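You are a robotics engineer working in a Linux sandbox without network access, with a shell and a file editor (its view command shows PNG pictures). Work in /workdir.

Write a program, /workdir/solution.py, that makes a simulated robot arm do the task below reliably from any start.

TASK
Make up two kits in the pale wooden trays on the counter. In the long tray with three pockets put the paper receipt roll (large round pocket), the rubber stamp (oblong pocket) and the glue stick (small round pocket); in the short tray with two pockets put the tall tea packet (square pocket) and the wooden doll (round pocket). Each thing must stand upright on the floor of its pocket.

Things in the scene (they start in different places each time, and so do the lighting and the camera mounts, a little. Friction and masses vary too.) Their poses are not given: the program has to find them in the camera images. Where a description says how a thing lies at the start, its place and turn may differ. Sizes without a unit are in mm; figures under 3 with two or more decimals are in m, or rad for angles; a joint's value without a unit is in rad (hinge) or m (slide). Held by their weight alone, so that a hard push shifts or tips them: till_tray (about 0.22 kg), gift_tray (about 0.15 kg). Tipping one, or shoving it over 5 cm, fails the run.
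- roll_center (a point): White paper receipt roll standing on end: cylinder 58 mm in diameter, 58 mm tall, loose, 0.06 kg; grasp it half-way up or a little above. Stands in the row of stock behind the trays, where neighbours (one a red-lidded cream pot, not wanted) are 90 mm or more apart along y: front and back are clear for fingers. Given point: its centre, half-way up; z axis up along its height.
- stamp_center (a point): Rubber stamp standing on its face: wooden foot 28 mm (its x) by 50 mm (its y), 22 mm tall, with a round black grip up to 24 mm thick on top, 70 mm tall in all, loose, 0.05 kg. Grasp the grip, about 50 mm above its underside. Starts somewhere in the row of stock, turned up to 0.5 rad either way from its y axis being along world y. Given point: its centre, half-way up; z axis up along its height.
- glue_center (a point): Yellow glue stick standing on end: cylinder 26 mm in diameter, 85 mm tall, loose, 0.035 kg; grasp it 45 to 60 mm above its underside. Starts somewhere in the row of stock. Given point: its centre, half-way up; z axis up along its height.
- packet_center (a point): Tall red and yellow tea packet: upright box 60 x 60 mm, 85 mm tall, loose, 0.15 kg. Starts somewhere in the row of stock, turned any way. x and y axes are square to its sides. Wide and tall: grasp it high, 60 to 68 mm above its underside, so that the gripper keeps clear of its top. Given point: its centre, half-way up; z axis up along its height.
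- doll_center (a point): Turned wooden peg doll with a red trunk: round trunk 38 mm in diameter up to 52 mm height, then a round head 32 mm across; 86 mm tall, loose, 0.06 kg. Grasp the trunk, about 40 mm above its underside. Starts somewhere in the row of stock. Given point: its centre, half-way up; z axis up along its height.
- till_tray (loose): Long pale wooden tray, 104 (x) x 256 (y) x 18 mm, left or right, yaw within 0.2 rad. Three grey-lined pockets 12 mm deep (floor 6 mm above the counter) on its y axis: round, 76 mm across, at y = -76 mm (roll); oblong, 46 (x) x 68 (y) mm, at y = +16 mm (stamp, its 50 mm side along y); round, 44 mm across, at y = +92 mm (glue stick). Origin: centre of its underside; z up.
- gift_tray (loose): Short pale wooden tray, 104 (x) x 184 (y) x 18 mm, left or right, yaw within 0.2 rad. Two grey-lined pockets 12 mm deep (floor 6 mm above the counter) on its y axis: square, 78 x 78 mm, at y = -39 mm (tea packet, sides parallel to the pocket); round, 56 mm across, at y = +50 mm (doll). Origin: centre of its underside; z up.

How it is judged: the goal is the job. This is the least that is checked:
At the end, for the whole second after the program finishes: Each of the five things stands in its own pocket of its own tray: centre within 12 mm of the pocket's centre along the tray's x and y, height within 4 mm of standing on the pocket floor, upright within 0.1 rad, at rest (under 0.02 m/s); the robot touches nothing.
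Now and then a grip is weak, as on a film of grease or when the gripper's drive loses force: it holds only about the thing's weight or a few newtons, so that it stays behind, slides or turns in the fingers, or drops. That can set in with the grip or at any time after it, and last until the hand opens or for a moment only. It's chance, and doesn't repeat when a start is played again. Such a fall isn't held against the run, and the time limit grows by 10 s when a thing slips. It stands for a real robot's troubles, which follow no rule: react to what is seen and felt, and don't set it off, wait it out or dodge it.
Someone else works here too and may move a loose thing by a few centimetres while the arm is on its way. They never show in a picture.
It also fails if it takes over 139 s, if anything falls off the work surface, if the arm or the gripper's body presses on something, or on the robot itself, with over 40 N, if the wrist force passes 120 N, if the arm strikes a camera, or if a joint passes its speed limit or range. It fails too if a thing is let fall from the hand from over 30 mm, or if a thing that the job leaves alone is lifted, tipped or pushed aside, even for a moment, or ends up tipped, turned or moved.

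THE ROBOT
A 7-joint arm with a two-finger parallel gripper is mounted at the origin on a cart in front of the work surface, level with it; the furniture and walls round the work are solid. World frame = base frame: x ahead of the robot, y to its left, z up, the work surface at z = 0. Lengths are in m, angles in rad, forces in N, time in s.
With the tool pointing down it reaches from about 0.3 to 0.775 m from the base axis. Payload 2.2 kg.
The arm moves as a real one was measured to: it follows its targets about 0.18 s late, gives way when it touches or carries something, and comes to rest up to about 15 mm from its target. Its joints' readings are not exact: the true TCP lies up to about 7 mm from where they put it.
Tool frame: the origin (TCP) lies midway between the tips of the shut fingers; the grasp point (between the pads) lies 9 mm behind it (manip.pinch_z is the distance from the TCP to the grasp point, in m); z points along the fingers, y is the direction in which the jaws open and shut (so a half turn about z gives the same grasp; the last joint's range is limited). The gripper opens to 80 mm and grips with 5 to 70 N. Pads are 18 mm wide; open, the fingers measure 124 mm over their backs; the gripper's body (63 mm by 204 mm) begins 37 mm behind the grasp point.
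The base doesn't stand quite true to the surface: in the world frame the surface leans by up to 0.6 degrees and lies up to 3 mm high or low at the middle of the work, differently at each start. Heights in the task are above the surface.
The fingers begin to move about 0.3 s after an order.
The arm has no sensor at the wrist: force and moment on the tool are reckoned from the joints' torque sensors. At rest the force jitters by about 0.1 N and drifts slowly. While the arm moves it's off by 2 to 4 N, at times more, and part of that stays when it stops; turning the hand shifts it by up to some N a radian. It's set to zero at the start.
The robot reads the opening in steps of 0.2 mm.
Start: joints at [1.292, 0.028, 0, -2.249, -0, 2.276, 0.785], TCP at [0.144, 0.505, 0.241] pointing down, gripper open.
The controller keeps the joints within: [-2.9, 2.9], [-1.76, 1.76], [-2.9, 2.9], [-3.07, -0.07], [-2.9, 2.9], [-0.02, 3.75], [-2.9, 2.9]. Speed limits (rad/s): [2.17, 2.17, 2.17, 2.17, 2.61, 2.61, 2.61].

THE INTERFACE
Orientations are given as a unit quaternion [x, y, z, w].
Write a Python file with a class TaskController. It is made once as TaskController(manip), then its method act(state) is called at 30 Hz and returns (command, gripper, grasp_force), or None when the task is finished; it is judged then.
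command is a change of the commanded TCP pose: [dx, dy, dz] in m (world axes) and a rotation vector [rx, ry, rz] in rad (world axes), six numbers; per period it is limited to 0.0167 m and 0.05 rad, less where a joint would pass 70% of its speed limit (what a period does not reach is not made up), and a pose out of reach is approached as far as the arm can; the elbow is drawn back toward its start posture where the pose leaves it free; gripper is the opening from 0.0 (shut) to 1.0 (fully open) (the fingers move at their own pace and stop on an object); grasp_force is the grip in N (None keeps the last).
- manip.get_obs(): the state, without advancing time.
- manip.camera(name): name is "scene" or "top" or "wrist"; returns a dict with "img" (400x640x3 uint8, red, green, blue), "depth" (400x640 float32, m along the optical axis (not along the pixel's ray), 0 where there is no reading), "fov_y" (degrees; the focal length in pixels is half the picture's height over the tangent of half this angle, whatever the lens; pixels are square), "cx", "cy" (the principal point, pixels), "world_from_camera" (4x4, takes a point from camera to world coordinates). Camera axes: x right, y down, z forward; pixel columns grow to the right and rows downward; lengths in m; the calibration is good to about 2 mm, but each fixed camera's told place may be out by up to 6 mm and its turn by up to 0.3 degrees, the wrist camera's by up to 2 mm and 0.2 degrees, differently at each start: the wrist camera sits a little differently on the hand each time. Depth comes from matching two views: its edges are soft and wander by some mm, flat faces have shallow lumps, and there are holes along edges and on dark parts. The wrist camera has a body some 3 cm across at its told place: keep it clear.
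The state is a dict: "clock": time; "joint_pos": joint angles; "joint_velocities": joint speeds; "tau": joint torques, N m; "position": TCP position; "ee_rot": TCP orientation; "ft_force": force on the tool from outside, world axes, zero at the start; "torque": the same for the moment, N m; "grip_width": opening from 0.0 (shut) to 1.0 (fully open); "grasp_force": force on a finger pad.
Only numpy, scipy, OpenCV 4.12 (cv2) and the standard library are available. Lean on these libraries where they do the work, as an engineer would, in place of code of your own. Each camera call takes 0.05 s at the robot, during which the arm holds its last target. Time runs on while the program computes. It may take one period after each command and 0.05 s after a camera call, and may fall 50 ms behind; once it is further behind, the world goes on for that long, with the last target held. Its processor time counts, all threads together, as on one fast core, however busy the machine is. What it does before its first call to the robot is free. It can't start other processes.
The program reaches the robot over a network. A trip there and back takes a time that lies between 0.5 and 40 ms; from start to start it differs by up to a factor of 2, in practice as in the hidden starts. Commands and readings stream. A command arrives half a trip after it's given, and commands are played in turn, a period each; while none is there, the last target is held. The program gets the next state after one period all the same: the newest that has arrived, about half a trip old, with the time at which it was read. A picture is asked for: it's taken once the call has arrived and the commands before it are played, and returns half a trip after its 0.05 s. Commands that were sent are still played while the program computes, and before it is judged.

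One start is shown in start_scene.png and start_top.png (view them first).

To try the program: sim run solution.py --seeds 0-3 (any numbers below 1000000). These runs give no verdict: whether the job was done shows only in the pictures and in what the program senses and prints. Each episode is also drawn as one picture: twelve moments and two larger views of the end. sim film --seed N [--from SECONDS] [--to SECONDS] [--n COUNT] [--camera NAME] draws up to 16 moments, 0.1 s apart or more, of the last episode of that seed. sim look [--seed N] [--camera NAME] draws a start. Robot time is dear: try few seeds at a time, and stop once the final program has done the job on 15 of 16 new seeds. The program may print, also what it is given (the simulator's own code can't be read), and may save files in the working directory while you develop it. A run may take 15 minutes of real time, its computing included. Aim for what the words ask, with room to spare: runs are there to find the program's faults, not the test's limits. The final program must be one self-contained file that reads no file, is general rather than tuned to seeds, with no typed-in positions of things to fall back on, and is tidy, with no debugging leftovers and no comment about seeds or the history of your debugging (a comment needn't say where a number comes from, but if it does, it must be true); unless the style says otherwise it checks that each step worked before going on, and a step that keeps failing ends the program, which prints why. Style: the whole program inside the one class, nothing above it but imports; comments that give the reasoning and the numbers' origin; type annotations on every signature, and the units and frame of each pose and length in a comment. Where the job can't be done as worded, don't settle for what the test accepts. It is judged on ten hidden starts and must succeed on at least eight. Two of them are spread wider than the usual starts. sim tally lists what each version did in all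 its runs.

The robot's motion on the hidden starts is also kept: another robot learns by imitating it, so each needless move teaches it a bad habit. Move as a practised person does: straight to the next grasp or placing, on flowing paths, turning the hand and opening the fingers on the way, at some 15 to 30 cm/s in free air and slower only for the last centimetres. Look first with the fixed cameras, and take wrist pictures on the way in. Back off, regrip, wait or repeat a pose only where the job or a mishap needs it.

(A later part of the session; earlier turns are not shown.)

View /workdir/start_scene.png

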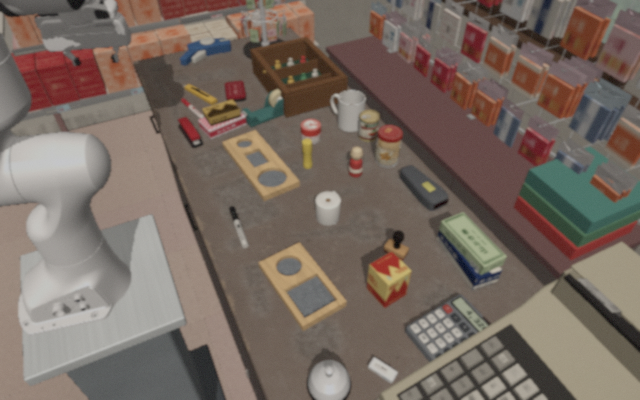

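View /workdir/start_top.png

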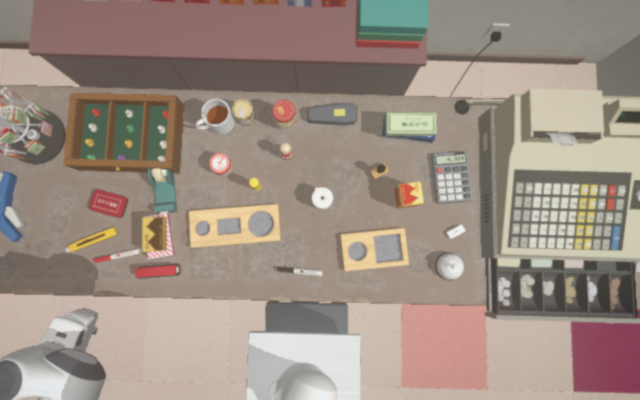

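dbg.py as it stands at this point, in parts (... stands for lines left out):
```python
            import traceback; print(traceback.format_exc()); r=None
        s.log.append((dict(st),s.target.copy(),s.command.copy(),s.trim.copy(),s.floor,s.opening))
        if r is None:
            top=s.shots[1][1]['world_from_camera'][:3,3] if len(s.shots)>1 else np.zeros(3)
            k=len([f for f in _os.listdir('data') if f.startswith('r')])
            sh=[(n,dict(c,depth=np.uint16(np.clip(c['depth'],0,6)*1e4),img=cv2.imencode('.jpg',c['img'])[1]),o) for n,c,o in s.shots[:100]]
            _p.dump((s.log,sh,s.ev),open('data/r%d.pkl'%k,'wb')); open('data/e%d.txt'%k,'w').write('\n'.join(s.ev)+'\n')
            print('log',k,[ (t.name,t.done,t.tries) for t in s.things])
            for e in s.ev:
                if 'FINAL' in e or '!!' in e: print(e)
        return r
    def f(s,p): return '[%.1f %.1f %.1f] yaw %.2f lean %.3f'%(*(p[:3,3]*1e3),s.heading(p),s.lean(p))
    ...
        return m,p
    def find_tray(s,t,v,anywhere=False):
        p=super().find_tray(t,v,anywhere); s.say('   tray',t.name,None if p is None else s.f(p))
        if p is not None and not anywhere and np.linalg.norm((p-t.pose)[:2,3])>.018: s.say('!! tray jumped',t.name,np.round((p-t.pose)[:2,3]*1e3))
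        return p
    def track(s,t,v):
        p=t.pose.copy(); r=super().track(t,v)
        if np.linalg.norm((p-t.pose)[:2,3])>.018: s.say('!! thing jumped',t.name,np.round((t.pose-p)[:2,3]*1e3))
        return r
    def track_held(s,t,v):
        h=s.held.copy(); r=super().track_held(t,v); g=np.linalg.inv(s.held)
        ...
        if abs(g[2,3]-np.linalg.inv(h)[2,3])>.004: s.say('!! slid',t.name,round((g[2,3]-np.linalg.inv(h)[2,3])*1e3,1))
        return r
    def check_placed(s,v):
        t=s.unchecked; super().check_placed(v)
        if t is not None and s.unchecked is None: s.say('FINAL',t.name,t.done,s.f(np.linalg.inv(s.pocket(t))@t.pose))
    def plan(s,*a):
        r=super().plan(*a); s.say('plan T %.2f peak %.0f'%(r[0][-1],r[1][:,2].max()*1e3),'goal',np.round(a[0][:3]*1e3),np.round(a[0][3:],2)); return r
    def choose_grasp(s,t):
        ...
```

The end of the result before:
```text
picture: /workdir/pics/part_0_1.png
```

View /workdir/pics/part_0_1.png

```bash
cd /workdir; cat > sysid4.py <<'E'
from sysid import *
import sys
# regress the measured Cartesian pose on delayed commands, with per-joint terms
rows=[]
for k in map(int,sys.argv[1:]):
    log,_,_=pickle.load(open(f'data/r{k}.pkl','rb'))
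    t=np.array([l[0]['clock'] for l in log]); C=np.array([l[2] for l in log]); ti=np.r_[t[1:]-1/30,t[-1]]
    T=np.arange(0,t[-1],.01); U=C[np.clip(np.searchsorted(ti,T)-1,0,None)]
    X=np.array([TC.stance_of(TC.make_pose(l[0]['position'],R.from_quat(l[0]['ee_rot']).as_rotvec()),l[2][5]) for l in log])
    Js=np.array([jac(l[0]['joint_pos']) for l in log]); Ji=np.linalg.pinv(Js)
    best=None
    for lag in (.2,.22,.24,.26):
      for sg in (.03,):
        Us=gf(U,sg*100,axis=0,mode='nearest'); f=lambda A:np.stack([np.interp(t-lag,T,A[:,j]) for j in range(6)],1)
        Uv=np.gradient(gf(U,6,axis=0,mode='nearest'),.01,axis=0); Ua=np.gradient(Uv,.01,axis=0)
        e=(f(Us)-X); qv=np.einsum('nij,nj->ni',Ji,f(Uv)); qa=np.einsum('nij,nj->ni',Ji,f(Ua))
        sv=np.tanh(np.array([l[0]['joint_velocities'] for l in log])/.02)
        A=np.concatenate([Js*qv[:,None,:],Js*qa[:,None,:],Js*sv[:,None,:]],2); W=np.array([1,1,1,.15,.15,.15])
        A2=(A*W[None,:,None]).reshape(-1,21); y=(e*W).ravel()
        x=np.linalg.solve(A2.T@A2+1e-4*np.eye(21),A2.T@y); r=(y-A2@x).reshape(-1,6)
        if best is None or r.std()<best[0]: best=(r.std(),lag,x,r.std(0),(e*W).std(0))
    print(k,'lag',best[1]+best[2][:7],'\n   acc',best[2][7:14]*1e3,'\n   fric',best[2][14:]*1e3,'\n   rms',best[3]*1e3,best[4]*1e3)
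E
python3 sysid4.py 1 2 3 4
```

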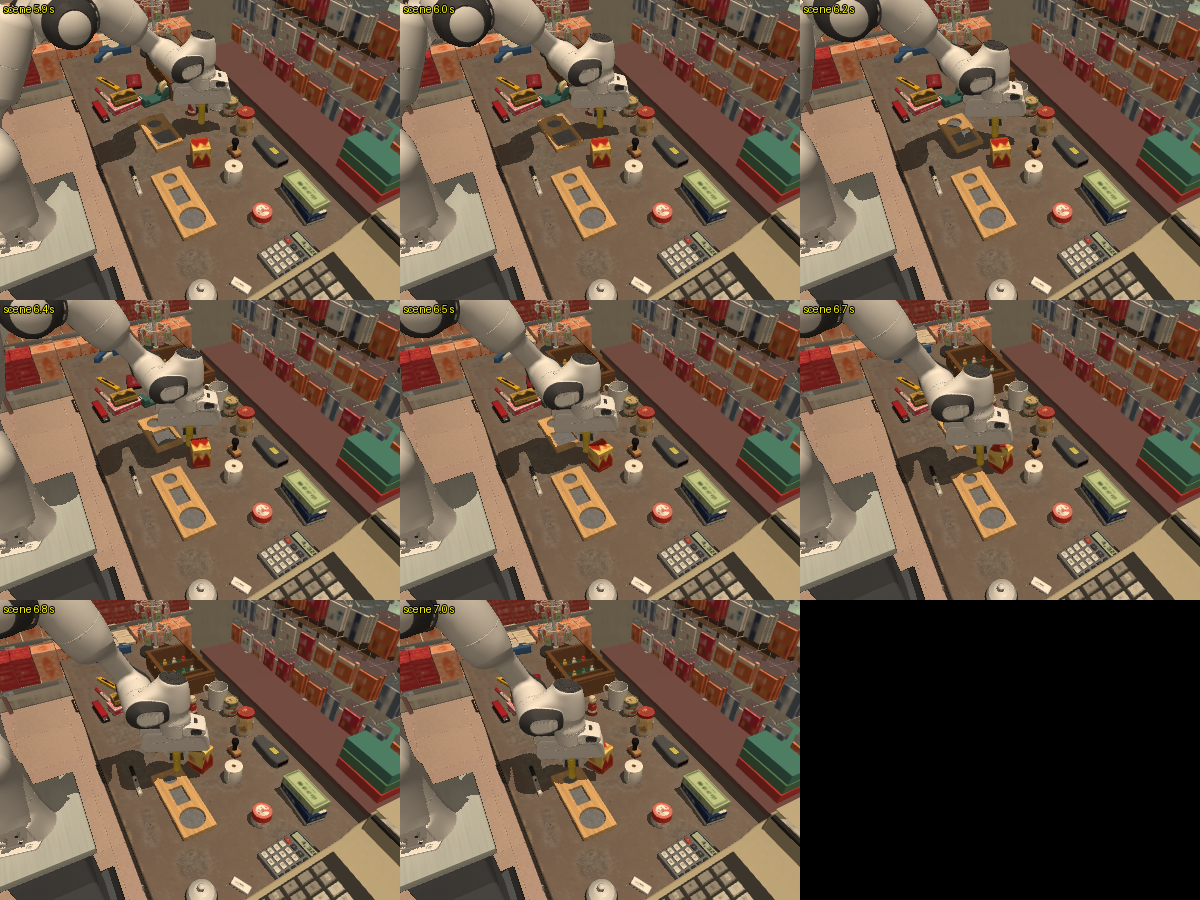

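```text
1 lag [0.191 0.294 0.167 0.286 0.235 0.305 0.218] 
   acc [ -0.72   -3.855  -2.809  -4.853 -10.768 -13.21   -4.769] 
   fric [-0.912 -4.468  2.241 -0.664 11.03   3.243 15.279] 
   rms [3.056 3.404 3.488 0.957 1.275 1.294] [5.529 7.73  3.445 1.045 1.417 2.244]
2 lag [0.202 0.3   0.186 0.294 0.221 0.32  0.222] 
   acc [  0.535  -3.704  -6.463  -4.116  -7.801 -10.833  -3.579] 
   fric [-0.296 -2.87   4.012  0.295 16.338  2.244 20.278] 
   rms [3.202 3.462 3.851 1.113 1.357 1.339] [5.331 6.171 3.855 1.271 1.403 1.973]
3 lag [0.189 0.304 0.183 0.289 0.238 0.325 0.231] 
   acc [  2.168  -3.417  -5.02   -4.083  -8.207 -10.89   -3.975] 
   fric [ 1.568 -4.504  2.57  -0.184  8.031  0.854 11.525] 
   rms [2.828 3.238 3.253 1.128 1.284 1.032] [5.149 6.284 3.72  1.128 1.354 1.836]
4 lag [0.203 0.308 0.17  0.298 0.289 0.341 0.234] 
   acc [  0.288  -3.558  -3.434  -4.192  -8.659 -11.343  -3.533] 
   fric [-0.365 -4.918  3.36   0.68   5.152 -1.349 14.093] 
   rms [3.266 3.539 3.88  1.284 1.587 1.133] [5.72  6.882 3.691 1.354 1.605 2.171]
```

```bash
cd /workdir; cat > rep.py <<'E'
from off import *
import re
def loadrun(k):
    log,shots,ev=pickle.load(open(f'data/r{k}.pkl','rb'))
    sh=[(n,dict(c,depth=np.float32(c['depth'])/1e4,img=cv2.imdecode(c['img'],1)),o) for n,c,o in shots]
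    return log,sh,ev
def view(sh,i):
    n,cc,o=sh[i]; m.d={n:cc,'s':o}; c.state=o; return c.snap(n)
def setup(log,sh):
    reset(); c.state=log[0][0]; c.command=np.zeros(6); c.camera_from_tool=np.linalg.inv(sh[0][1]['world_from_camera'])@c.pose_of(c.reading())
    m.d={'top':sh[1][1],'s':sh[1][2]}; c.survey()
E
cat > t6.py <<'E'
from rep import *
sets={n:[] for n in('glue','doll','stamp','roll')}; crops={}
for k in (1,2,3,4):
    log,sh,ev=loadrun(k); setup(log,sh); c.clutter[:]=0
    for e in ev:
        g=re.search(r'fit #(\d+) (\w+) 0\.\d+ thru \S+ \[(\S+) (\S+) (\S+)\] yaw (\S+)',e)
        if g and g[2] in sets and float(g[5])>20:
            t=[t for t in c.things if t.name==g[2]][0]; v=view(sh,int(g[1])); p=c.make_pose(np.array(g.groups()[2:5],float)/1e3,[0,0,float(g[6])])
            pts=v.points[v.points[:,2]>p[2,3]-.004]
            _,p=c.fit_thing(t,v,pts,p,False); L=c.apply(np.linalg.inv(p),pts); sets[t.name].append(np.c_[np.hypot(L[:,0],L[:,1]),L[:,2]][::3]); crops[t.name]=sh[int(g[1])][1]['img'][150:,170:470,::-1]
im=np.full((600,1200,3),255,np.uint8)
for k,(n,Q) in enumerate(sets.items()):
    Q=np.vstack(Q)*1e3
    for g in range(0,100,10): cv2.line(im,(300*k,560-g*6),(300*k+290,560-g*6),(220,220,220)); cv2.putText(im,str(g),(300*k,560-g*6),0,.4,0)
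    for g in range(0,45,5): cv2.line(im,(300*k+20+g*6,0),(300*k+20+g*6,600),(220,220,220))
    Q=Q[(Q[:,0]<35)&(Q[:,1]>-5)&(Q[:,1]<92)]; im[np.int32(560-Q[:,1]*6),np.int32(300*k+20+Q[:,0]*6)]=0
    print(n,[(z,round(float(np.median(Q[abs(Q[:,1]-z)<1,0])),1)) for z in range(1,86,3) if (abs(Q[:,1]-z)<1).sum()>5])
cv2.imwrite('a.png',np.vstack([im,np.hstack([crops[n] for n in sets])]))
E
python3 t6.py
```

View /workdir/a.png

```text
init 1.5736944675445557
glue [(1, 12.5), (4, 12.7), (7, 12.6), (10, 12.6), (13, 12.1), (16, 11.6), (19, 11.6), (22, 11.7), (25, 11.6), (28, 11.6), (31, 11.6), (34, 11.7), (37, 11.7), (40, 11.7), (43, 11.7), (46, 11.7), (49, 11.7), (52, 12.4), (55, 13.2), (58, 13.2), (61, 13.2), (64, 13.2), (67, 13.1), (70, 13.2), (73, 13.2), (76, 13.1), (79, 13.1), (82, 13.0), (85, 9.9)]
doll [(1, 18.1), (4, 18.9), (7, 19.1), (10, 18.8), (13, 18.6), (16, 18.7), (19, 18.8), (22, 18.6), (25, 18.4), (28, 17.4), (31, 17.0), (34, 16.8), (37, 16.6), (40, 16.3), (43, 16.1), (46, 15.3), (49, 13.2), (52, 10.9), (55, 10.8), (58, 12.6), (61, 14.5), (64, 15.4), (67, 15.7), (70, 16.0), (73, 15.1), (76, 13.9), (79, 12.8), (82, 11.5), (85, 7.9)]
stamp [(1, 24.5), (4, 24.9), (7, 25.0), (10, 25.6), (13, 25.7), (16, 25.6), (19, 25.2), (22, 15.8), (25, 8.3), (28, 7.9), (31, 7.6), (34, 7.3), (37, 7.4), (40, 8.4), (43, 9.3), (46, 10.5), (49, 11.6), (52, 12.4), (55, 12.2), (58, 12.0), (61, 11.7), (64, 11.2), (67, 8.4), (70, 4.1)]
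roll [(1, 28.4), (4, 28.7), (7, 28.8), (10, 28.8), (13, 28.8), (16, 28.8), (19, 28.8), (22, 28.8), (25, 28.9), (28, 28.9), (31, 28.9), (34, 29.0), (37, 29.0), (40, 29.0), (43, 29.0), (46, 29.1), (49, 29.1), (52, 29.0), (55, 29.0), (58, 20.0), (70, 19.5), (73, 18.7), (76, 24.6)]
```

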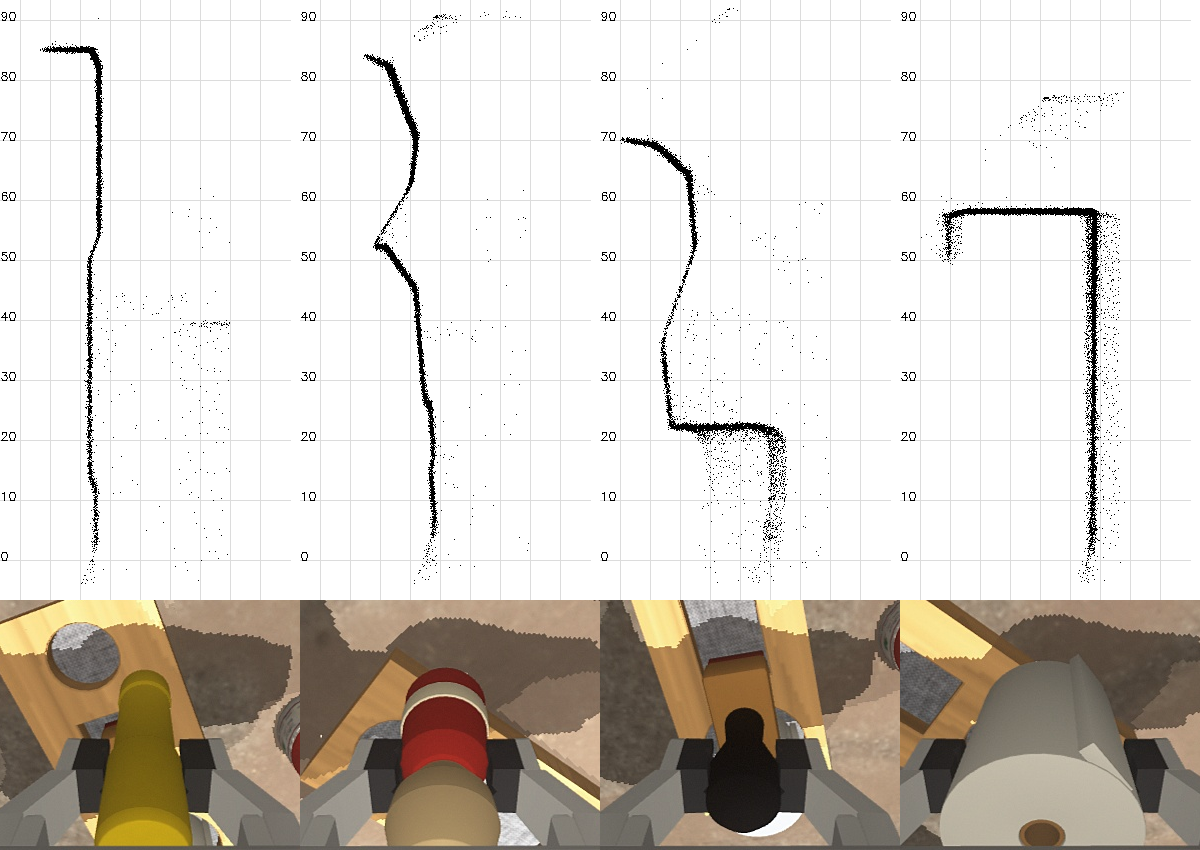

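```bash
cd /workdir; cp solution.py v1.py; python3 - <<'E'
s=open('solution.py').read()
def rep(a,b):
    global s
    assert s.count(a)==1,(s.count(a),a)
    s=s.replace(a,b)
def span(a,b,new):
    global s
    i=s.index(a); j=s.index(b,i) if b else len(s)
    s=s[:i]+new+s[j:]
rep("outline=((22, 8), (35, 7), (51, 12), (64, 12), (69, 7), (70, 3))","outline=((22, 8.3), (36, 7.2), (52, 12.2), (64, 11.4), (69, 6), (70, 2))")
rep("outline=((0, 12), (52, 12), (53, 13), (85, 13))","outline=((0, 12.6), (12, 12.6), (14, 11.6), (51, 11.6), (54, 13.1), (85, 13.1))")
rep("outline=((0, 18), (20, 19), (45, 15.5), (51, 12), (70, 16), (82, 12), (86, 4))","""outline=((0, 19), (24, 18.6), (29, 17.2), (45, 16), (53, 10), (62, 15), (70, 16),
                                (82, 11.5), (86, 4))""")
rep("""    PLAY = np.array([7, 10, 5, 11, 8, 8, 15]) / 1000  # rad, a little under what each joint stops short by
""","""    # From fits to logged moves: what friction makes each joint stop short by (rad, rounded down), and
    # how much longer it lags than the quickest joints (s).
    PLAY = np.array([7, 6, 6, 10, 14, 9, 25]) / 1000
    EXTRA_LAG = np.array([0.0, 0.10, 0.0, 0.095, 0.04, 0.12, 0.03])
""")
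rep("(ages + 0.085,","(ages + 0.06,")
rep("""        self.command = np.zeros(6)  # stance""","""        self.velocity = np.zeros(6)  # its rate of change in this period, per s
        self.command = np.zeros(6)  # stance""")
rep("""        self.force_level = np.zeros(3)""","""        self.forces: deque[np.ndarray] = deque([np.zeros(3)], maxlen=3)  # N, world axes, latest readings
        self.force_level = np.zeros(3)""")
rep("""        self.state = state
        try:""","""        self.state, self.velocity = state, np.zeros(6)
        self.forces.append(state["ft_force"])
        try:""")
rep('''return self.state["ft_force"] - self.force_level

''','''return np.median(self.forces, axis=0) - self.force_level

''')
rep("np.linalg.norm(step[:3]) / 0.014, np.linalg.norm(step[3:]) / 0.043)","np.linalg.norm(step[:3]) / 0.015, np.linalg.norm(step[3:]) / 0.045)")
span("        # Friction keeps each joint","    def reading(self)",'''        # Friction holds each joint back in the direction it last moved, and some joints lag more than
        # others, which would bend a fast path by 20 mm. The command leads by both.
        jacobian = self.kinematics(self.state["joint_pos"])[1]
        inverse = np.linalg.pinv(jacobian)
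        self.slack = np.clip(self.slack + 1.5 * inverse @ change, -self.PLAY, self.PLAY)
        total = change + 0.6 * (jacobian @ (self.slack + self.EXTRA_LAG * (inverse @ self.velocity)) - self.lead)
        total /= max(1.0, np.linalg.norm(total[:3]) / 0.0165, np.linalg.norm(total[3:]) / 0.0495)
        self.lead += total - change
        return total

''')
rep("self.lead = np.zeros(6)  # the same at the tool: m and rad, world axes","self.lead = np.zeros(6)  # how far the tool's command is led in all: m and rad, world axes")
rep('''        points = rays * depth.reshape(-1, 1) + mount[:3, 3]
''','''        points = rays * depth.reshape(-1, 1) + mount[:3, 3]
''')
rep('''        depth, mount = cv2.medianBlur(shot["depth"], 3)[::stride, ::stride], shot["world_from_camera"]
''','''        depth = cv2.medianBlur(shot["depth"], 3)[::stride, ::stride]
        mount = self.make_pose([*self.shift * (camera == "top"), 0.0]) @ shot["world_from_camera"]
''')
rep("        pose, share = guess, 0.0\n","        pose = guess\n")
span("    def note(self","    def track(self",'''    def note(self, item: Thing | Tray, pose: Array) -> None:
        """Records a pose (counter frame) from the wrist camera, and so registers the top camera."""
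        if item.name not in self.offsets:
            self.offsets[item.name] = pose[:2, 3] - item.pose[:2, 3] + self.shift
            # The two cameras differ by up to about 20 mm; more than that means it was moved.
            usual = [offset for offset in self.offsets.values() if np.linalg.norm(offset) < 0.022]
            shift = np.median(usual, axis=0) if usual else self.shift
            for other in self.things + self.trays:
                if other.name not in self.offsets:
                    other.pose[:2, 3] += shift - self.shift
            self.shift = shift
        self.relocate(item, pose)

    def relocate(self, item: Thing | Tray, pose: Array) -> None:
        """Sets a pose (counter frame); a tray takes the things that stand in it along."""
        for thing in self.things:
            if thing.done and self.tray_for(thing) is item:
                thing.pose = pose @ np.linalg.inv(item.pose) @ thing.pose
        item.pose = pose

    def glance(self, in_hand: Thing | None) -> Steps:
        """Looks with the top camera for whatever someone has moved, or has fallen, since last seen."""
        view = self.snap("top")
        for item in self.trays + [thing for thing in self.things if thing is not in_hand and not thing.lost]:
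            if item in self.trays:
                pose = self.find_tray(item, view)
            elif (gone := self.seen_through(item, item.pose, view)) > 0.1:
                pose = self.find_standing(item, view)
                if pose is None and gone > 0.4:
                    item.lost, item.done = True, False
            else:
                continue
            # Smaller differences are as likely to be this camera's own error.
            if pose is not None and np.linalg.norm((pose - item.pose)[:2, 3]) > 0.014:
                self.relocate(item, pose)
                if item in self.things:
                    item.done = False
            yield

''')
span("    def check_placed(","    # ------------------------------------------------------------------ planning",'''    def check_placed(self, view: View) -> bool:
        """Looks back at the thing last let go of; returns False if that is not where it belongs."""
        thing, self.unchecked = self.unchecked, None
        if thing is None:
            return True
        misfit, pose = self.fit_thing(thing, view, self.loose_points(thing, view), thing.pose, upright=False)
        if misfit < 1:
            thing.pose = pose
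        thing.done = misfit < 1 and self.in_pocket(thing)
        thing.lost = not thing.done
        return thing.done

    def heaps(self, thing: Thing, view: View) -> list[Array]:
        """Clusters of points (counter frame, m) that could be this thing, the largest first."""
        points = self.loose_points(thing, view)
        points = points[points[:, 2] < 0.11]  # no higher than a thing standing on a tray's rim
        points = points[points[:, 2] > self.swell(self.heights(thing), 0.012)[self.cells(points)] + 0.004]
        taken = np.zeros(self.MAP_SHAPE, bool)
        taken[self.cells(points)] = True
        # Opening the mask drops the thin trails that soft edges leave in the depth.
        labels, count = ndimage.label(ndimage.binary_opening(ndimage.binary_closing(taken), np.ones((3, 3))))
        areas = np.bincount(labels.ravel(), minlength=count + 1)
        return [points[labels[self.cells(points)] == label]
                for label in np.argsort(-areas) if label and areas[label] >= 15]

    def recognise(self, thing: Thing, view: View) -> Array | None:
        """The pose (counter frame) of a thing that may stand, lean or lie anywhere in a wrist picture."""
        points, fits = self.loose_points(thing, view), []
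        for heap in self.heaps(thing, view)[:2]:
            top = np.percentile(heap[:, 2], 97)
            crown = heap[heap[:, 2] > top - 0.015, :2].mean(axis=0)
            guesses = [self.make_pose([*crown, top - thing.height]) @ spin
                       for spin in self.spins(8)[:4 if any(thing.block) else 1]]
            # Or it leans or lies, pointing any of eight ways; the stamp on either side of its foot.
            middle = [*(heap[:, :2].min(axis=0) + heap[:, :2].max(axis=0)) / 2, max(top - thing.width / 2, top / 2)]
            guesses += [self.make_pose(middle) @ way @ self.make_pose(0.0, [0, lean, 0]) @ side
                        @ self.make_pose([0, 0, -thing.height / 2])
                        for way in self.spins(8) for side in self.spins(4)[:2 if thing.fits == 2 else 1]
                        for lean in ((np.pi / 2, 0.7) if top > thing.width + 0.012 else (np.pi / 2,))]
            near = points[np.linalg.norm(points - middle, axis=1) < 0.06]
            for guess in guesses:
                misfit, pose = self.fit_thing(thing, view, points, guess, upright=False)
                if misfit < 1 and pose[2, 2] > -0.5:
                    stray = abs(self.thing_distance(thing, self.apply(np.linalg.inv(pose), near))).clip(0, 0.003)
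                    # The roll and the packet have the same shape every way up. Then the least
                    # turn from how it was last seen is the likeliest.
                    turn = np.linalg.norm(pose[:3, 2] - thing.pose[:3, 2]) + 20 * np.linalg.norm((pose - thing.pose)[:2, 3])
                    fits.append((stray.mean() + 0.0003 * misfit + 0.00002 * turn, pose))
            if fits:
                return fits[int(np.argmin([score for score, _ in fits]))][1]
        return None

''')
rep('''        palm = -0.037 - self.manip.pinch_z
''','''        palm = -0.037 - self.manip.pinch_z + 0.004  # 4 mm to spare
''')
rep('''        return np.vstack([finger, finger * [1, -1, 1], body, back, camera])''','''        wrist = np.vstack([self.spins(10)[:, :3, 0] * 0.055 + [0, 0, z] for z in (-0.12, -0.16, -0.20)])
        return np.vstack([finger, finger * [1, -1, 1], body, back, camera, wrist])''')
span("    def rate(self","    def choose_next(",'''    def swollen_maps(self, without: Thing) -> Array:
        """The height map (m) without one thing, widened by each of the MARGINS."""
        heights = self.heights(without)
        return np.array([self.swell(heights, margin) for margin in self.MARGINS])

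    def rate(self, poses: Array, maps: Array, outline: Array, before: Array) -> Array:
        """Costs of taking tool poses (counter frame) after the stance `before`, in rad of turning.

        `maps` are from swollen_maps, `outline` the hand's points (tool frame, m).
        """
        stances = self.stances_for(poses)
        points = self.apply(poses, outline)
        rows, columns = self.cells(points)
        shortfall = len(self.MARGINS) - (points[..., 2] > maps[:, rows, columns] + 0.002).all(axis=-1).sum(axis=0)
        wrist = abs(stances[:, 5] - np.arctan2(stances[:, 1], stances[:, 0]) - np.pi / 4)
        tilt = np.linalg.norm(stances[:, 3:5], axis=1)
        cost = np.array([0.0, 0.25, 0.7, 1.6, 3.5, 8.0, 20.0])[shortfall]
        cost += abs(stances[:, 5] - before[5]) + 2 * tilt**2 + np.maximum(wrist - 1.8, 0.0)
        # The last joint ends at 2.9 rad, and the hand must stay off the counter.
        return np.where((wrist < 2.65) & (tilt < 1.15) & (points[..., 2].min(axis=1) > 0.001), cost, np.inf)

    def reachable(self, pose: Array, maps: Array) -> bool:
        """Whether the arm can tilt the tool to this pose (counter frame), by a dry run from here."""
        goal, joints = self.stances_for(pose), np.array(self.state["joint_pos"])
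        if np.linalg.norm(goal[3:5]) < self.SLIGHT_TILT:
            return True
        for wanted in self.pose_of(np.linspace(self.target, goal, 14)[[*range(1, 14), -1, -1]]):
            links, jacobian = self.kinematics(joints)
            tool = links[-1] @ self.make_pose(0.0, [0, 0, -np.pi / 4])  # the hand's turn on the flange
            error = np.r_[(wanted - tool)[:3, 3], Rotation.from_matrix(wanted[:3, :3] @ tool[:3, :3].T).as_rotvec()]
            step = np.linalg.pinv(jacobian) @ error
            joints += step
            if abs(step).max() > 0.5 or (abs(joints - self.RANGES.mean(axis=1)) > np.ptp(self.RANGES, axis=1) / 2 - 0.25).any():
                return False
        # With the hand tilted the end of the forearm comes low: allow it a ball of 75 mm radius.
        ball = links[4, :3, 3] + self.spins(10)[:, :3, 0] * 0.05 - [0, 0, 0.075]
        return joints[3] < -0.8 and bool((ball[:, 2] > maps[-1][self.cells(ball)]).all())

    def choose_grasp(self, thing: Thing) -> tuple[float, Array]:
        """The grasp (tool pose, thing frame) that best suits both picking and placing, and its cost.

        A fallen thing is taken at a slant, so that the quarter turn that stands it up is shared
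        between tilting the hand one way to pick and the other way to place.
        """
        maps, outline = self.swollen_maps(thing), self.hand_points(self.open_for(thing))
        slants = [0.0] if self.lean(thing.pose) < self.SLIGHT_TILT else [0.0, -0.35, 0.35, -0.6, 0.6, -0.8, 0.8, -1.0, 1.0]
        lowest = self.apply(thing.pose, thing.skin)[:, 2].min()
        grasps = []
        for slant in slants:
            square = (self.make_pose([0.0, 0.0, thing.hold]) @ self.spins(36 if thing.outline else 4)
                      @ self.make_pose(0.0, [0, slant, 0]) @ self.make_pose([0, 0, -self.manip.pinch_z], [np.pi, 0, 0]))
            picks = thing.pose @ square
            for grasp in square[(abs(picks[:, 2, 1]) < (0.1 if thing.outline and slant else 0.35)) & (picks[:, 2, 2] < -0.5)]:
                # Draw back along the fingers if the palm would touch it, or the tips what it lies on.
                back = 0.0
                if slant:
                    tips = self.apply(thing.pose @ grasp, outline[:32])[:, 2].min()
                    back = max(0.0, -self.apply(np.linalg.inv(grasp), thing.skin)[:, 2].min() - 0.042,
                               (lowest + 0.003 - tips) / -(thing.pose @ grasp)[2, 2])
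                grasps.append(grasp @ self.make_pose([0.0, 0.0, -back]) if back else grasp)
        best = (np.inf, np.eye(4))
        picks = thing.pose @ np.reshape(grasps, (-1, 4, 4))
        costs = self.rate(picks, maps, outline, self.target) if grasps else np.zeros(0)
        for index in np.argsort(costs):
            if costs[index] >= best[0]:
                break
            if self.reachable(picks[index], maps):
                onward, _ = self.choose_seat(thing, grasps[index], self.stances_for(picks[index]), maps, outline)
                if costs[index] + onward < best[0]:
                    best = (costs[index] + onward, grasps[index])
        return best

    def choose_seat(self, thing: Thing, grasp: Array, before: Array, maps: Array,
                    outline: Array) -> tuple[float, Array]:
        """The best pose (counter frame) to stand a thing in, held by this grasp, and its cost.

        That is in its pocket, unless the hand would be well tilted: then it goes onto a free part
        of the counter, to be taken again from above. The other arguments are as for `rate`.
        """
        seats = self.pocket(thing) @ self.spins(thing.fits)
        if -grasp[2, 2] < np.cos(2 * self.SLIGHT_TILT):
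            spots = np.argwhere(self.swell(maps[-1], 0.028)[::8, ::8] == 0) * 8 * self.CELL + self.MAP_LOW
            spots = spots[(abs(np.linalg.norm(spots, axis=1) - 0.52) < 0.12) & (spots[:, 0] > 0.36)]  # easy reach
            spots = spots[np.argsort(np.linalg.norm(spots - thing.pose[:2, 3], axis=1))[:40:3]]
            seats = np.reshape([self.make_pose([*spot, 0.0]) @ self.spins(12) for spot in spots], (-1, 4, 4))
        if len(seats):
            costs = self.rate(seats @ grasp, maps, outline, before)
            costs += 4 * np.linalg.norm((seats - thing.pose)[:, :2, 3], axis=1) * (seats[:, 2, 3] == 0)
            for index in np.argsort(costs)[:25]:
                if np.isfinite(costs[index]) and self.reachable(seats[index] @ grasp, maps):
                    return costs[index], seats[index]
        return np.inf, thing.pose

''')
rep('''    # From fits to logged moves''','''    RANGES = np.array([[-2.9, 2.9], [-1.76, 1.76], [-2.9, 2.9], [-3.07, -0.07], [-2.9, 2.9], [-0.02, 3.75],
                       [-2.9, 2.9]])  # rad
    # From fits to logged moves''')
rep('''    TRIES = 5''','''    SLIGHT_TILT = 0.2  # rad, up to which a thing or the hand is treated as upright
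    TRIES = 6''')
rep('''        ends = {thing: self.pocket(thing)[:2, 3] for thing in waiting}
''','''        for thing in waiting:
            if thing.lost:  # first, since there is no telling what it is in the way of
                return thing
        ends = {thing: self.pocket(thing)[:2, 3] for thing in waiting}
''')
span("        swollen = self.swell(heights, 0.012)\n        needed","        rises = np.arange",'''        narrow, wide = self.swell(heights, 0.012), self.swell(heights, 0.024)
        needed = np.zeros(len(share))
        for half, outline, end in ((share < 0.5, outlines[0], 0), (share >= 0.5, outlines[1], -1)):
            points = self.apply(poses[half], outline)
            # Straight above either end, the room was already judged in choosing the grasp. Farther
            # away the arm is faster and less exact, and gets a wider berth.
            aside = np.linalg.norm(points - self.apply(poses[end], outline), axis=-1)[:, :32].max(axis=1)
            below = np.where(aside[:, None] < 0.03, narrow[self.cells(points)], wide[self.cells(points)])
            needed[half] = np.where(aside > 0.005, (below + 0.014 - points[..., 2]).max(axis=1), 0.0)

        headroom *= min(1.0, np.linalg.norm((goal - start)[:2]) / 0.03)
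''')
rep("cap = np.minimum(self.SPEED, 0.04 + 4.0 * np.minimum(along, along[-1] - along))","cap = np.minimum(self.SPEED, np.minimum(0.04 + 4.0 * along, 0.025 + 4.0 * (along[-1] - along)))")
span("    def travel(self",None,'''    def travel(self, aim: Callable[[], Array], path: tuple[Array, Array, Array], gate: float,
               first_look: float, look: Callable[[View], bool], feel: Callable[[float], None]) -> Steps:
        """Follows a planned path while wrist pictures refine its goal.

        `aim` gives the goal stance (counter frame) as now known. `look` takes in each picture and
        says if it confirmed the goal; the first is taken `first_look` m above the start. `feel` is
        called every period with the share of the way across. The tool comes closer than `gate` m
        above the goal only once that is confirmed and the tool is lined up. Returns False if the
        move has to be planned anew: the goal has shifted far or can't be seen, or the way is blocked.
        """
        times, stances, share = path
        above = np.flatnonzero(stances[:, 2] > stances[-1, 2] + gate)
        gate_time = times[above[-1]] if len(above) else 0.0
        last = max(gate_time - 0.1, 0.0)
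        first = min(times[np.argmax(stances[:, 2] > stances[0, 2] + first_look)] + self.LAG, last)
        # Pictures at most 0.6 s apart up to the gate, and a close one when the arm itself is there.
        marks = list(np.linspace(first, last, int(np.ceil((last - first) / 0.6)) + 1))
        marks += [gate_time + 0.25] * int(gate_time + 0.4 < times[-1])
        progress, pace, clock, stalled = 0.0, 1.0, self.state["clock"], 0.0
        correction, change, confirmed, shoot = np.zeros(6), np.zeros(6), False, False
        self.trimming = True
        while progress < times[-1]:
            if shoot:
                confirmed = look(self.snap("wrist")) or progress > gate_time + 0.2
                change = aim() - stances[-1]
                if np.linalg.norm(change[:3]) > 0.02 or np.linalg.norm(change[3:]) > 0.25:
                    return False
            elapsed, clock = self.state["clock"] - clock, self.state["clock"]
            across = float(np.interp(progress, times, share))
            feel(across)
            if np.linalg.norm(self.push()) > 12.0:  # the reading strays by about 4 N in free air
                yield from self.back_off("touched something on the way")
                return False
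            correction += (change * [across, across, 1, across, across, across] - correction) * 0.25

            # While the arm is still coming across, part of its error is only earliness or lateness.
            astray = np.linalg.norm((self.miss - self.trim + correction - change * across)[:2])
            lined_up = astray < 0.005 + 0.2 * np.linalg.norm(self.error()[:2])
            if last <= progress <= gate_time + 0.15 and not (confirmed and lined_up):
                pace, stalled = pace * 0.6, stalled + elapsed
                if stalled > 1.2:
                    yield from self.back_off("could not line up" if confirmed else "lost sight of the goal")
                    return False
                if not confirmed and pace < 0.01:
                    marks, pace = [0.0] + marks, 0.2
            else:
                pace = min(1.0, pace + 0.25)
            progress += min(elapsed, 0.15) * pace

            # A picture holds the target for about three periods. Leading by one beforehand and
            # catching up afterward keeps the arm's speed even.
            shoot = bool(marks) and progress >= marks[0]
            if shoot:
                marks.pop(0)
            ahead = progress + shoot * pace * self.PERIOD
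            now, soon = np.transpose([np.interp([ahead, ahead + 0.1], times, column) for column in stances.T])
            self.target, self.velocity = now + correction, (soon - now) / 0.1 * pace
            yield
        self.target = stances[-1] + change
        return True

    def glide(self, goal: Array) -> Steps:
        """Moves straight to a stance (counter frame) without looking."""
        start, self.trimming = self.target, True
        seconds = max(1.5 * np.linalg.norm((goal - start)[:3]) / self.SPEED + 0.2,
                      1.5 * np.linalg.norm((goal - start)[3:]) / self.TURN_SPEED)
        for share in np.linspace(0, 1, int(seconds / self.PERIOD) + 1)[1:]:
            self.target = start + (goal - start) * share**2 * (3 - 2 * share)
            self.velocity = (goal - start) * 6 * share * (1 - share) / seconds
            yield

    def settle(self) -> Steps:
        """Lets the arm catch up with its target."""
        def there() -> bool:
            return np.linalg.norm(self.error()[:3]) < 0.006

        yield from self.until(there, 2 * self.LAG)

    def back_off(self, why: str) -> Steps:
        """Takes the load off whatever stopped the hand, and rises 35 mm from where it really is."""
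        print(f"Backing off: {why}")
        self.target, self.trim = self.target + self.error(), np.zeros(6)
        yield from self.glide(self.target + [0, 0, 0.035, 0, 0, 0])
        yield from self.settle()

    # ------------------------------------------------------------------ the job

    def pick(self, thing: Thing) -> Steps:
        """Goes to a thing, closes on it and checks the grip."""
        def aim() -> np.ndarray:
            return self.stance_of(thing.pose @ grasp, yaw)

        def look(view: TaskController.View) -> bool:
            if not self.check_placed(view):
                raise self.Mishap("put off, since the last thing is not standing in its pocket")
            return self.track(thing, view)

        def feel(across: float) -> None:
            if across > 0.1:  # by now the fingers are clear of the last thing
                self.opening = self.open_for(thing)

        def arrived() -> bool:  # early by less than the time the fingers take to start
            error = self.error()
            return np.linalg.norm(error[:2]) < 0.004 and error[2] < 0.010 or self.push()[2] > 5.0

        def closed() -> bool:
            gaps.append(self.gap())
            stopped = gaps[0] < self.open_for(thing) - 0.004 and gaps[0] - gaps[-1] < 0.001 and len(gaps) == gaps.maxlen
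            return self.state["grasp_force"] > 0.7 * self.GRIP_FORCE or stopped

        for _ in range(3):
            cost, grasp = self.choose_grasp(thing)
            if not np.isfinite(cost):
                raise self.Failure(f"the {thing.name} lies where the hand can't take it")
            yaw = self.stances_for(thing.pose @ grasp)[5]
            gate = self.apply(thing.pose, thing.skin)[:, 2].max() + 0.012 - aim()[2]
            outlines = (self.hand_points(self.opening), self.hand_points(self.open_for(thing)))
            path = self.plan(aim(), self.heights(), outlines, gate + 0.03)
            if (yield from self.travel(aim, path, gate, 0.035, look, feel)):
                yield from self.until(arrived, 0.8)
                if np.linalg.norm(self.error()[:2]) < 0.007 and self.push()[2] <= 5.0:
                    break
                yield from self.back_off("the fingers were stopped short")
        else:
            thing.lost = True
            raise self.Mishap("could not get the fingers round it")

        gaps: deque[float] = deque(maxlen=7)
        self.opening = 0.0
        yield from self.until(closed, 1.5)
        self.trimming = False
        view = self.snap("wrist")
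        self.held = np.linalg.inv(view.tool) @ thing.pose
        if not 0.6 * thing.width < self.gap() < thing.width + 0.006 or not self.track_held(thing, view):
            raise self.Mishap("the grasp missed")
        if self.state["grasp_force"] < 0.5 * self.GRIP_FORCE:
            raise self.Mishap("the grip is weak")

    def place(self, thing: Thing) -> Steps:
        """Carries the held thing to its seat and stands it there."""
        width, tray, origin, taken = self.gap(), self.tray_for(thing), thing.pose, self.held

        def aim() -> np.ndarray:
            return self.stance_of(tray.pose @ seat @ np.linalg.inv(self.held), yaw)

        def look(view: TaskController.View) -> bool:
            if not self.track_held(thing, view):
                raise self.Mishap("it left the hand")
            # If it slides or turns in the air, `aim` makes up for that. If it has not even left
            # the ground, dragging it away would tip it.
            if (self.held - taken)[2, 3] > 0.004 and np.linalg.norm((thing.pose - origin)[:3, 3]) < 0.006:
                raise self.Mishap("it stayed behind")
            pose = self.find_tray(tray, view) if pocketing else None
            if pose is not None:
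                self.note(tray, pose)
            return pose is not None or not pocketing

        def feel(across: float) -> None:
            if self.gap() < 0.6 * width:
                raise self.Mishap("it slipped from the fingers")

        def seated() -> bool:
            feel(1.0)
            return self.error()[2] < 0.003 or self.push()[2] > 4.0

        for _ in range(4):
            cost, pose = self.choose_seat(thing, np.linalg.inv(self.held), self.target, self.swollen_maps(thing),
                                          self.hand_points(self.open_for(thing)))
            if not np.isfinite(cost):
                raise self.Mishap("it can't be stood up as it is held")
            seat, pocketing = np.linalg.inv(tray.pose) @ pose, pose[2, 3] > 0
            yaw = self.stances_for(pose @ np.linalg.inv(self.held))[5]
            outline = np.vstack([self.hand_points(width), self.apply(self.held, thing.skin[:250])])
            gate = self.RIM - self.POCKET_FLOOR + 0.008
            path = self.plan(aim(), self.heights(thing), (outline, outline), gate + 0.03)
            if (yield from self.travel(aim, path, gate, 0.010, look, feel)):
                yield from self.until(seated, 0.8)
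                if self.error()[2] < 0.006:
                    thing.pose, thing.done = tray.pose @ seat, pocketing
                    self.unchecked = thing if pocketing else None
                    return
                yield from self.back_off("the thing met the rim")
                look(self.snap("wrist"))
        raise self.Mishap("could not get it into its pocket")

    def release(self, thing: Thing, width: float) -> Steps:
        """Waits until the pads, `width` m apart on the thing, have begun to leave it."""
        def parted() -> bool:
            return self.gap() > min(width + 0.002, self.opening - 0.002) and self.gap() > thing.width / 2

        if not (yield from self.until(parted, 1.5)):
            raise self.Failure("the gripper does not open")

    def let_go(self, thing: Thing) -> Steps:
        """After a mishap with the fingers shut: sets down whatever they still hold, and opens them."""
        def landed() -> bool:
            return self.push()[2] > 4.0 or self.error()[2] < 0.002

        yield from self.settle()
        if self.gap() > 0.4 * thing.width and self.track_held(thing, self.snap("wrist")):
            skin = self.apply(thing.pose, thing.skin)
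            drop = (skin[:, 2] - self.heights(thing)[self.cells(skin)]).min()
            if drop > 0.004:
                yield from self.glide(self.target - [0, 0, drop, 0, 0, 0])
                yield from self.until(landed, 0.5)
        self.opening, self.trimming, thing.lost = self.open_for(thing), False, True
        yield from self.release(thing, self.opening - 0.006)

    def search(self, thing: Thing) -> Steps:
        """Finds a thing whose pose is in doubt, and sees that it has come to rest."""
        if self.lean(thing.pose) < 0.1 and self.track(thing, self.snap("wrist")):
            thing.lost = False
            return
        # From 160 mm up the wrist camera takes in about 0.3 by 0.5 m, and the hand clears everything.
        yield from self.glide(np.r_[self.target[:2], max(self.target[2], 0.16), self.target[3:]])
        seen = None
        for attempt in range(8):
            yield from self.settle()
            pose = self.recognise(thing, self.snap("wrist"))
            if pose is not None:
                middles = [self.apply(p, np.array([0, 0, thing.height / 2])) for p in (pose, seen) if p is not None]
                thing.pose = seen = pose
                if len(middles) == 2 and np.linalg.norm(middles[0] - middles[1]) < 0.003:
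                    thing.lost = False
                    self.offsets.setdefault(thing.name, self.shift)
                    return
                yield
                continue
            heaps = self.heaps(thing, self.snap("top")) or self.heaps(thing, self.snap("scene"))
            spot = heaps[0][:, :2].mean(axis=0) if heaps else thing.pose[:2, 3] + [0, 0.12 * (-1) ** attempt]
            spot *= np.clip(np.linalg.norm(spot), 0.35, 0.72) / np.linalg.norm(spot)
            # Each time from another side, in case something hides it.
            yaw = np.arctan2(spot[1], spot[0]) + (np.pi / 2, 0.0, 2.5, -0.8)[attempt % 4]
            yield from self.glide(np.array([*spot, 0.16, 0.0, 0.0, yaw if attempt else self.target[5]]))
        raise self.Failure(f"can't find the {thing.name} again")

    def job(self) -> Steps:
        """The whole job, one step per period."""
        self.command = self.reading()
        self.target = self.command.copy()
        mount = self.manip.camera("wrist")["world_from_camera"]
        self.camera_from_tool = np.linalg.inv(mount) @ self.pose_of(self.command)
        self.survey()
        thing = yield from self.choose_next(self.things)
        while thing is not None:
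            thing.tries += 1
            if thing.tries > self.TRIES:
                raise self.Failure(f"the {thing.name} is not in its pocket after {self.TRIES} tries")
            width = 0.0
            try:
                if thing.lost:
                    yield from self.search(thing)
                    thing.done = self.in_pocket(thing)
                if not thing.done:
                    yield from self.pick(thing)
                    yield from self.place(thing)
                    # The fingers take 0.3 s to start opening: time enough to look and choose.
                    width, self.opening, self.trimming = self.gap(), self.open_for(thing), False
                    yield from self.glance(thing)
            except self.Mishap as why:
                print(f"The {thing.name}: {why}")
                if self.opening == 0.0:
                    yield from self.let_go(thing)
            following = yield from self.choose_next()
            if width:
                yield from self.release(thing, width)
            if following is None:
                # Rise clear of the last thing, and make sure of the whole before stopping.
                yield from self.glide(np.r_[self.target[:2], max(self.target[2], 0.13), self.target[3:]])
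                yield from self.settle()
                self.check_placed(self.snap("wrist"))
                yield from self.glance(None)
                following = yield from self.choose_next()
            thing = following
''')
rep("self.choose_next(self.things)","self.choose_next()")
rep('''    def choose_next(self, waiting: list[Thing]) -> Steps:
        """Returns the thing that starts the shortest round, putting off those that are hemmed in."""
''','''    def choose_next(self) -> Steps:
        """Returns the thing that starts the shortest round, putting off those that are hemmed in."""
        waiting = [thing for thing in self.things if not thing.done]
        if not waiting:
            return None
''')
rep('''raise self.Mishap(f"can't find the {item.name}")''','''raise self.Failure(f"can't find the {item.name}")''')
open('solution.py','w').write(s)
d=open('dbg.py').read()
d=d.replace("t=s.unchecked; super().check_placed(v)","t=s.unchecked; r=super().check_placed(v)").replace("s.f(np.linalg.inv(s.pocket(t))@t.pose))","s.f(np.linalg.inv(s.pocket(t))@t.pose))\n        return r")
d+='''    def relocate(s,t,p):
        if np.linalg.norm((p-t.pose)[:2,3])>.014: s.say('!! relocate',t.name,np.round((p-t.pose)[:2,3]*1e3))
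        super().relocate(t,p)
    def back_off(s,why):
        s.say('!! back off',why,np.round(s.push(),1),np.round(s.error()*1e3,1)); yield from super().back_off(why)
    def recognise(s,t,v):
        p=super().recognise(t,v); s.say('!! recognise #%d'%(len(s.shots)-1),t.name,None if p is None else s.f(p)+' axis %s'%np.round(p[:3,2],2)); return p
'''
d=d.replace("        if p is not None and not anywhere and np.linalg.norm((p-t.pose)[:2,3])>.018: s.say('!! tray jumped',t.name,np.round((p-t.pose)[:2,3]*1e3))\n","")
d=d.replace("        if np.linalg.norm((p-t.pose)[:2,3])>.018: s.say('!! thing jumped',t.name,np.round((t.pose-p)[:2,3]*1e3))\n","")
d=d.replace("""            for e in s.ev:
                if 'FINAL' in e or '!!' in e: print(e)""","""            print(' '.join(e.split('FINAL')[1].split('yaw')[0] for e in s.ev if 'FINAL' in e))
            for e in s.ev:
                if '!!' in e: print(e)""")
d=d.replace("""            top=s.shots[1][1]['world_from_camera'][:3,3] if len(s.shots)>1 else np.zeros(3)
            k=len([f for f in _os.listdir('data') if f.startswith('r')])
""","""            k=len([f for f in _os.listdir('data') if f.startswith('r')])
            while True:
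                try: open('data/r%d.pkl'%k,'x').close(); break
                except FileExistsError: k+=1
""")
open('dbg.py','w').write(d)
E
sh go.sh 5-8
```

```text
seed 5: ran (32.86 s, 0.47 s of it while the program computed)
  peaks (forces smoothed over 0.04 s; joint_speed as a share of its limit): {'wrist_N': 13.56, 'joint_speed': 0.52}
  printed:
    Backing off: touched something on the way
    log 5 [('roll', True, 1), ('stamp', True, 1), ('glue', True, 1), ('packet', True, 1), ('doll', True, 1)]
     packet True [-1.1 -0.3 0.2]   doll True [0.9 -1.6 0.3]   roll True [1.2 -0.2 -0.1]   glue True [2.7 -4.1 0.1]   stamp True [3.9 -0.6 0.0] 
     28.61 !! back off touched something on the way [-3.1  0.3 13.5] [  9.2  -1.    4.6  17.4 -16.3 -34.8]
seed 6: ran (37.23 s, 0.42 s of it while the program computed)
  peaks (forces smoothed over 0.04 s; joint_speed as a share of its limit): {'wrist_N': 18.26, 'joint_speed': 0.53}
  printed:
    Backing off: the fingers were stopped short
    log 7 [('roll', True, 1), ('stamp', True, 1), ('glue', True, 1), ('packet', True, 1), ('doll', True, 1)]
     stamp True [0.7 -0.1 -0.1]   roll True [2.4 1.8 -0.2]   packet True [2.5 -2.4 -0.1]   glue True [3.2 -0.4 -0.1]   doll True [5.8 -2.3 0.1] 
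     13.97 !! back off the fingers were stopped short [1.3 0.1 8.1] [  0.2   1.1  24.8 -63.6 -99.2  -9.4]
seed 7: ran (34.38 s, 0.45 s of it while the program computed)
  peaks (forces smoothed over 0.04 s; joint_speed as a share of its limit): {'wrist_N': 9.85, 'joint_speed': 0.52}
  printed:
    log 6 [('roll', True, 1), ('stamp', True, 1), ('glue', True, 1), ('packet', True, 1), ('doll', True, 1)]
     roll True [0.8 -0.6 -0.3]   glue True [-2.0 0.7 -0.3]   stamp True [-3.2 -1.8 -0.2]   packet True [7.1 -4.9 -0.2]   doll True [7.3 -3.1 -0.0] 
seed 8: ran (35.53 s, 0.42 s of it while the program computed)
  peaks (forces smoothed over 0.04 s; joint_speed as a share of its limit): {'wrist_N': 8.46, 'joint_speed': 0.52}; upsets: ['roll was moved 16 mm at 9.9 s']
  printed:
    The roll: it stayed behind
    log 8 [('roll', True, 2), ('stamp', True, 1), ('glue', True, 1), ('packet', True, 1), ('doll', True, 1)]
     glue True [-0.4 0.8 -0.1]   stamp True [-0.5 0.5 -0.1]   roll True [3.4 -0.8 -0.2]   doll True [1.4 0.6 0.0]   packet True [-4.1 2.2 -0.0] 
     11.92 !! relocate roll [ 8. 12.]
     15.97 !! slid roll 20.3
     15.97 !! mishap roll it stayed behind
seed 5 drawn, picture: /workdir/pics/film_20_5.png
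seed 6 drawn, picture: /workdir/pics/film_20_6.png
seed 7 drawn, picture: /workdir/pics/film_20_7.png
seed 8 drawn, picture: /workdir/pics/film_20_8.png
4 run
```

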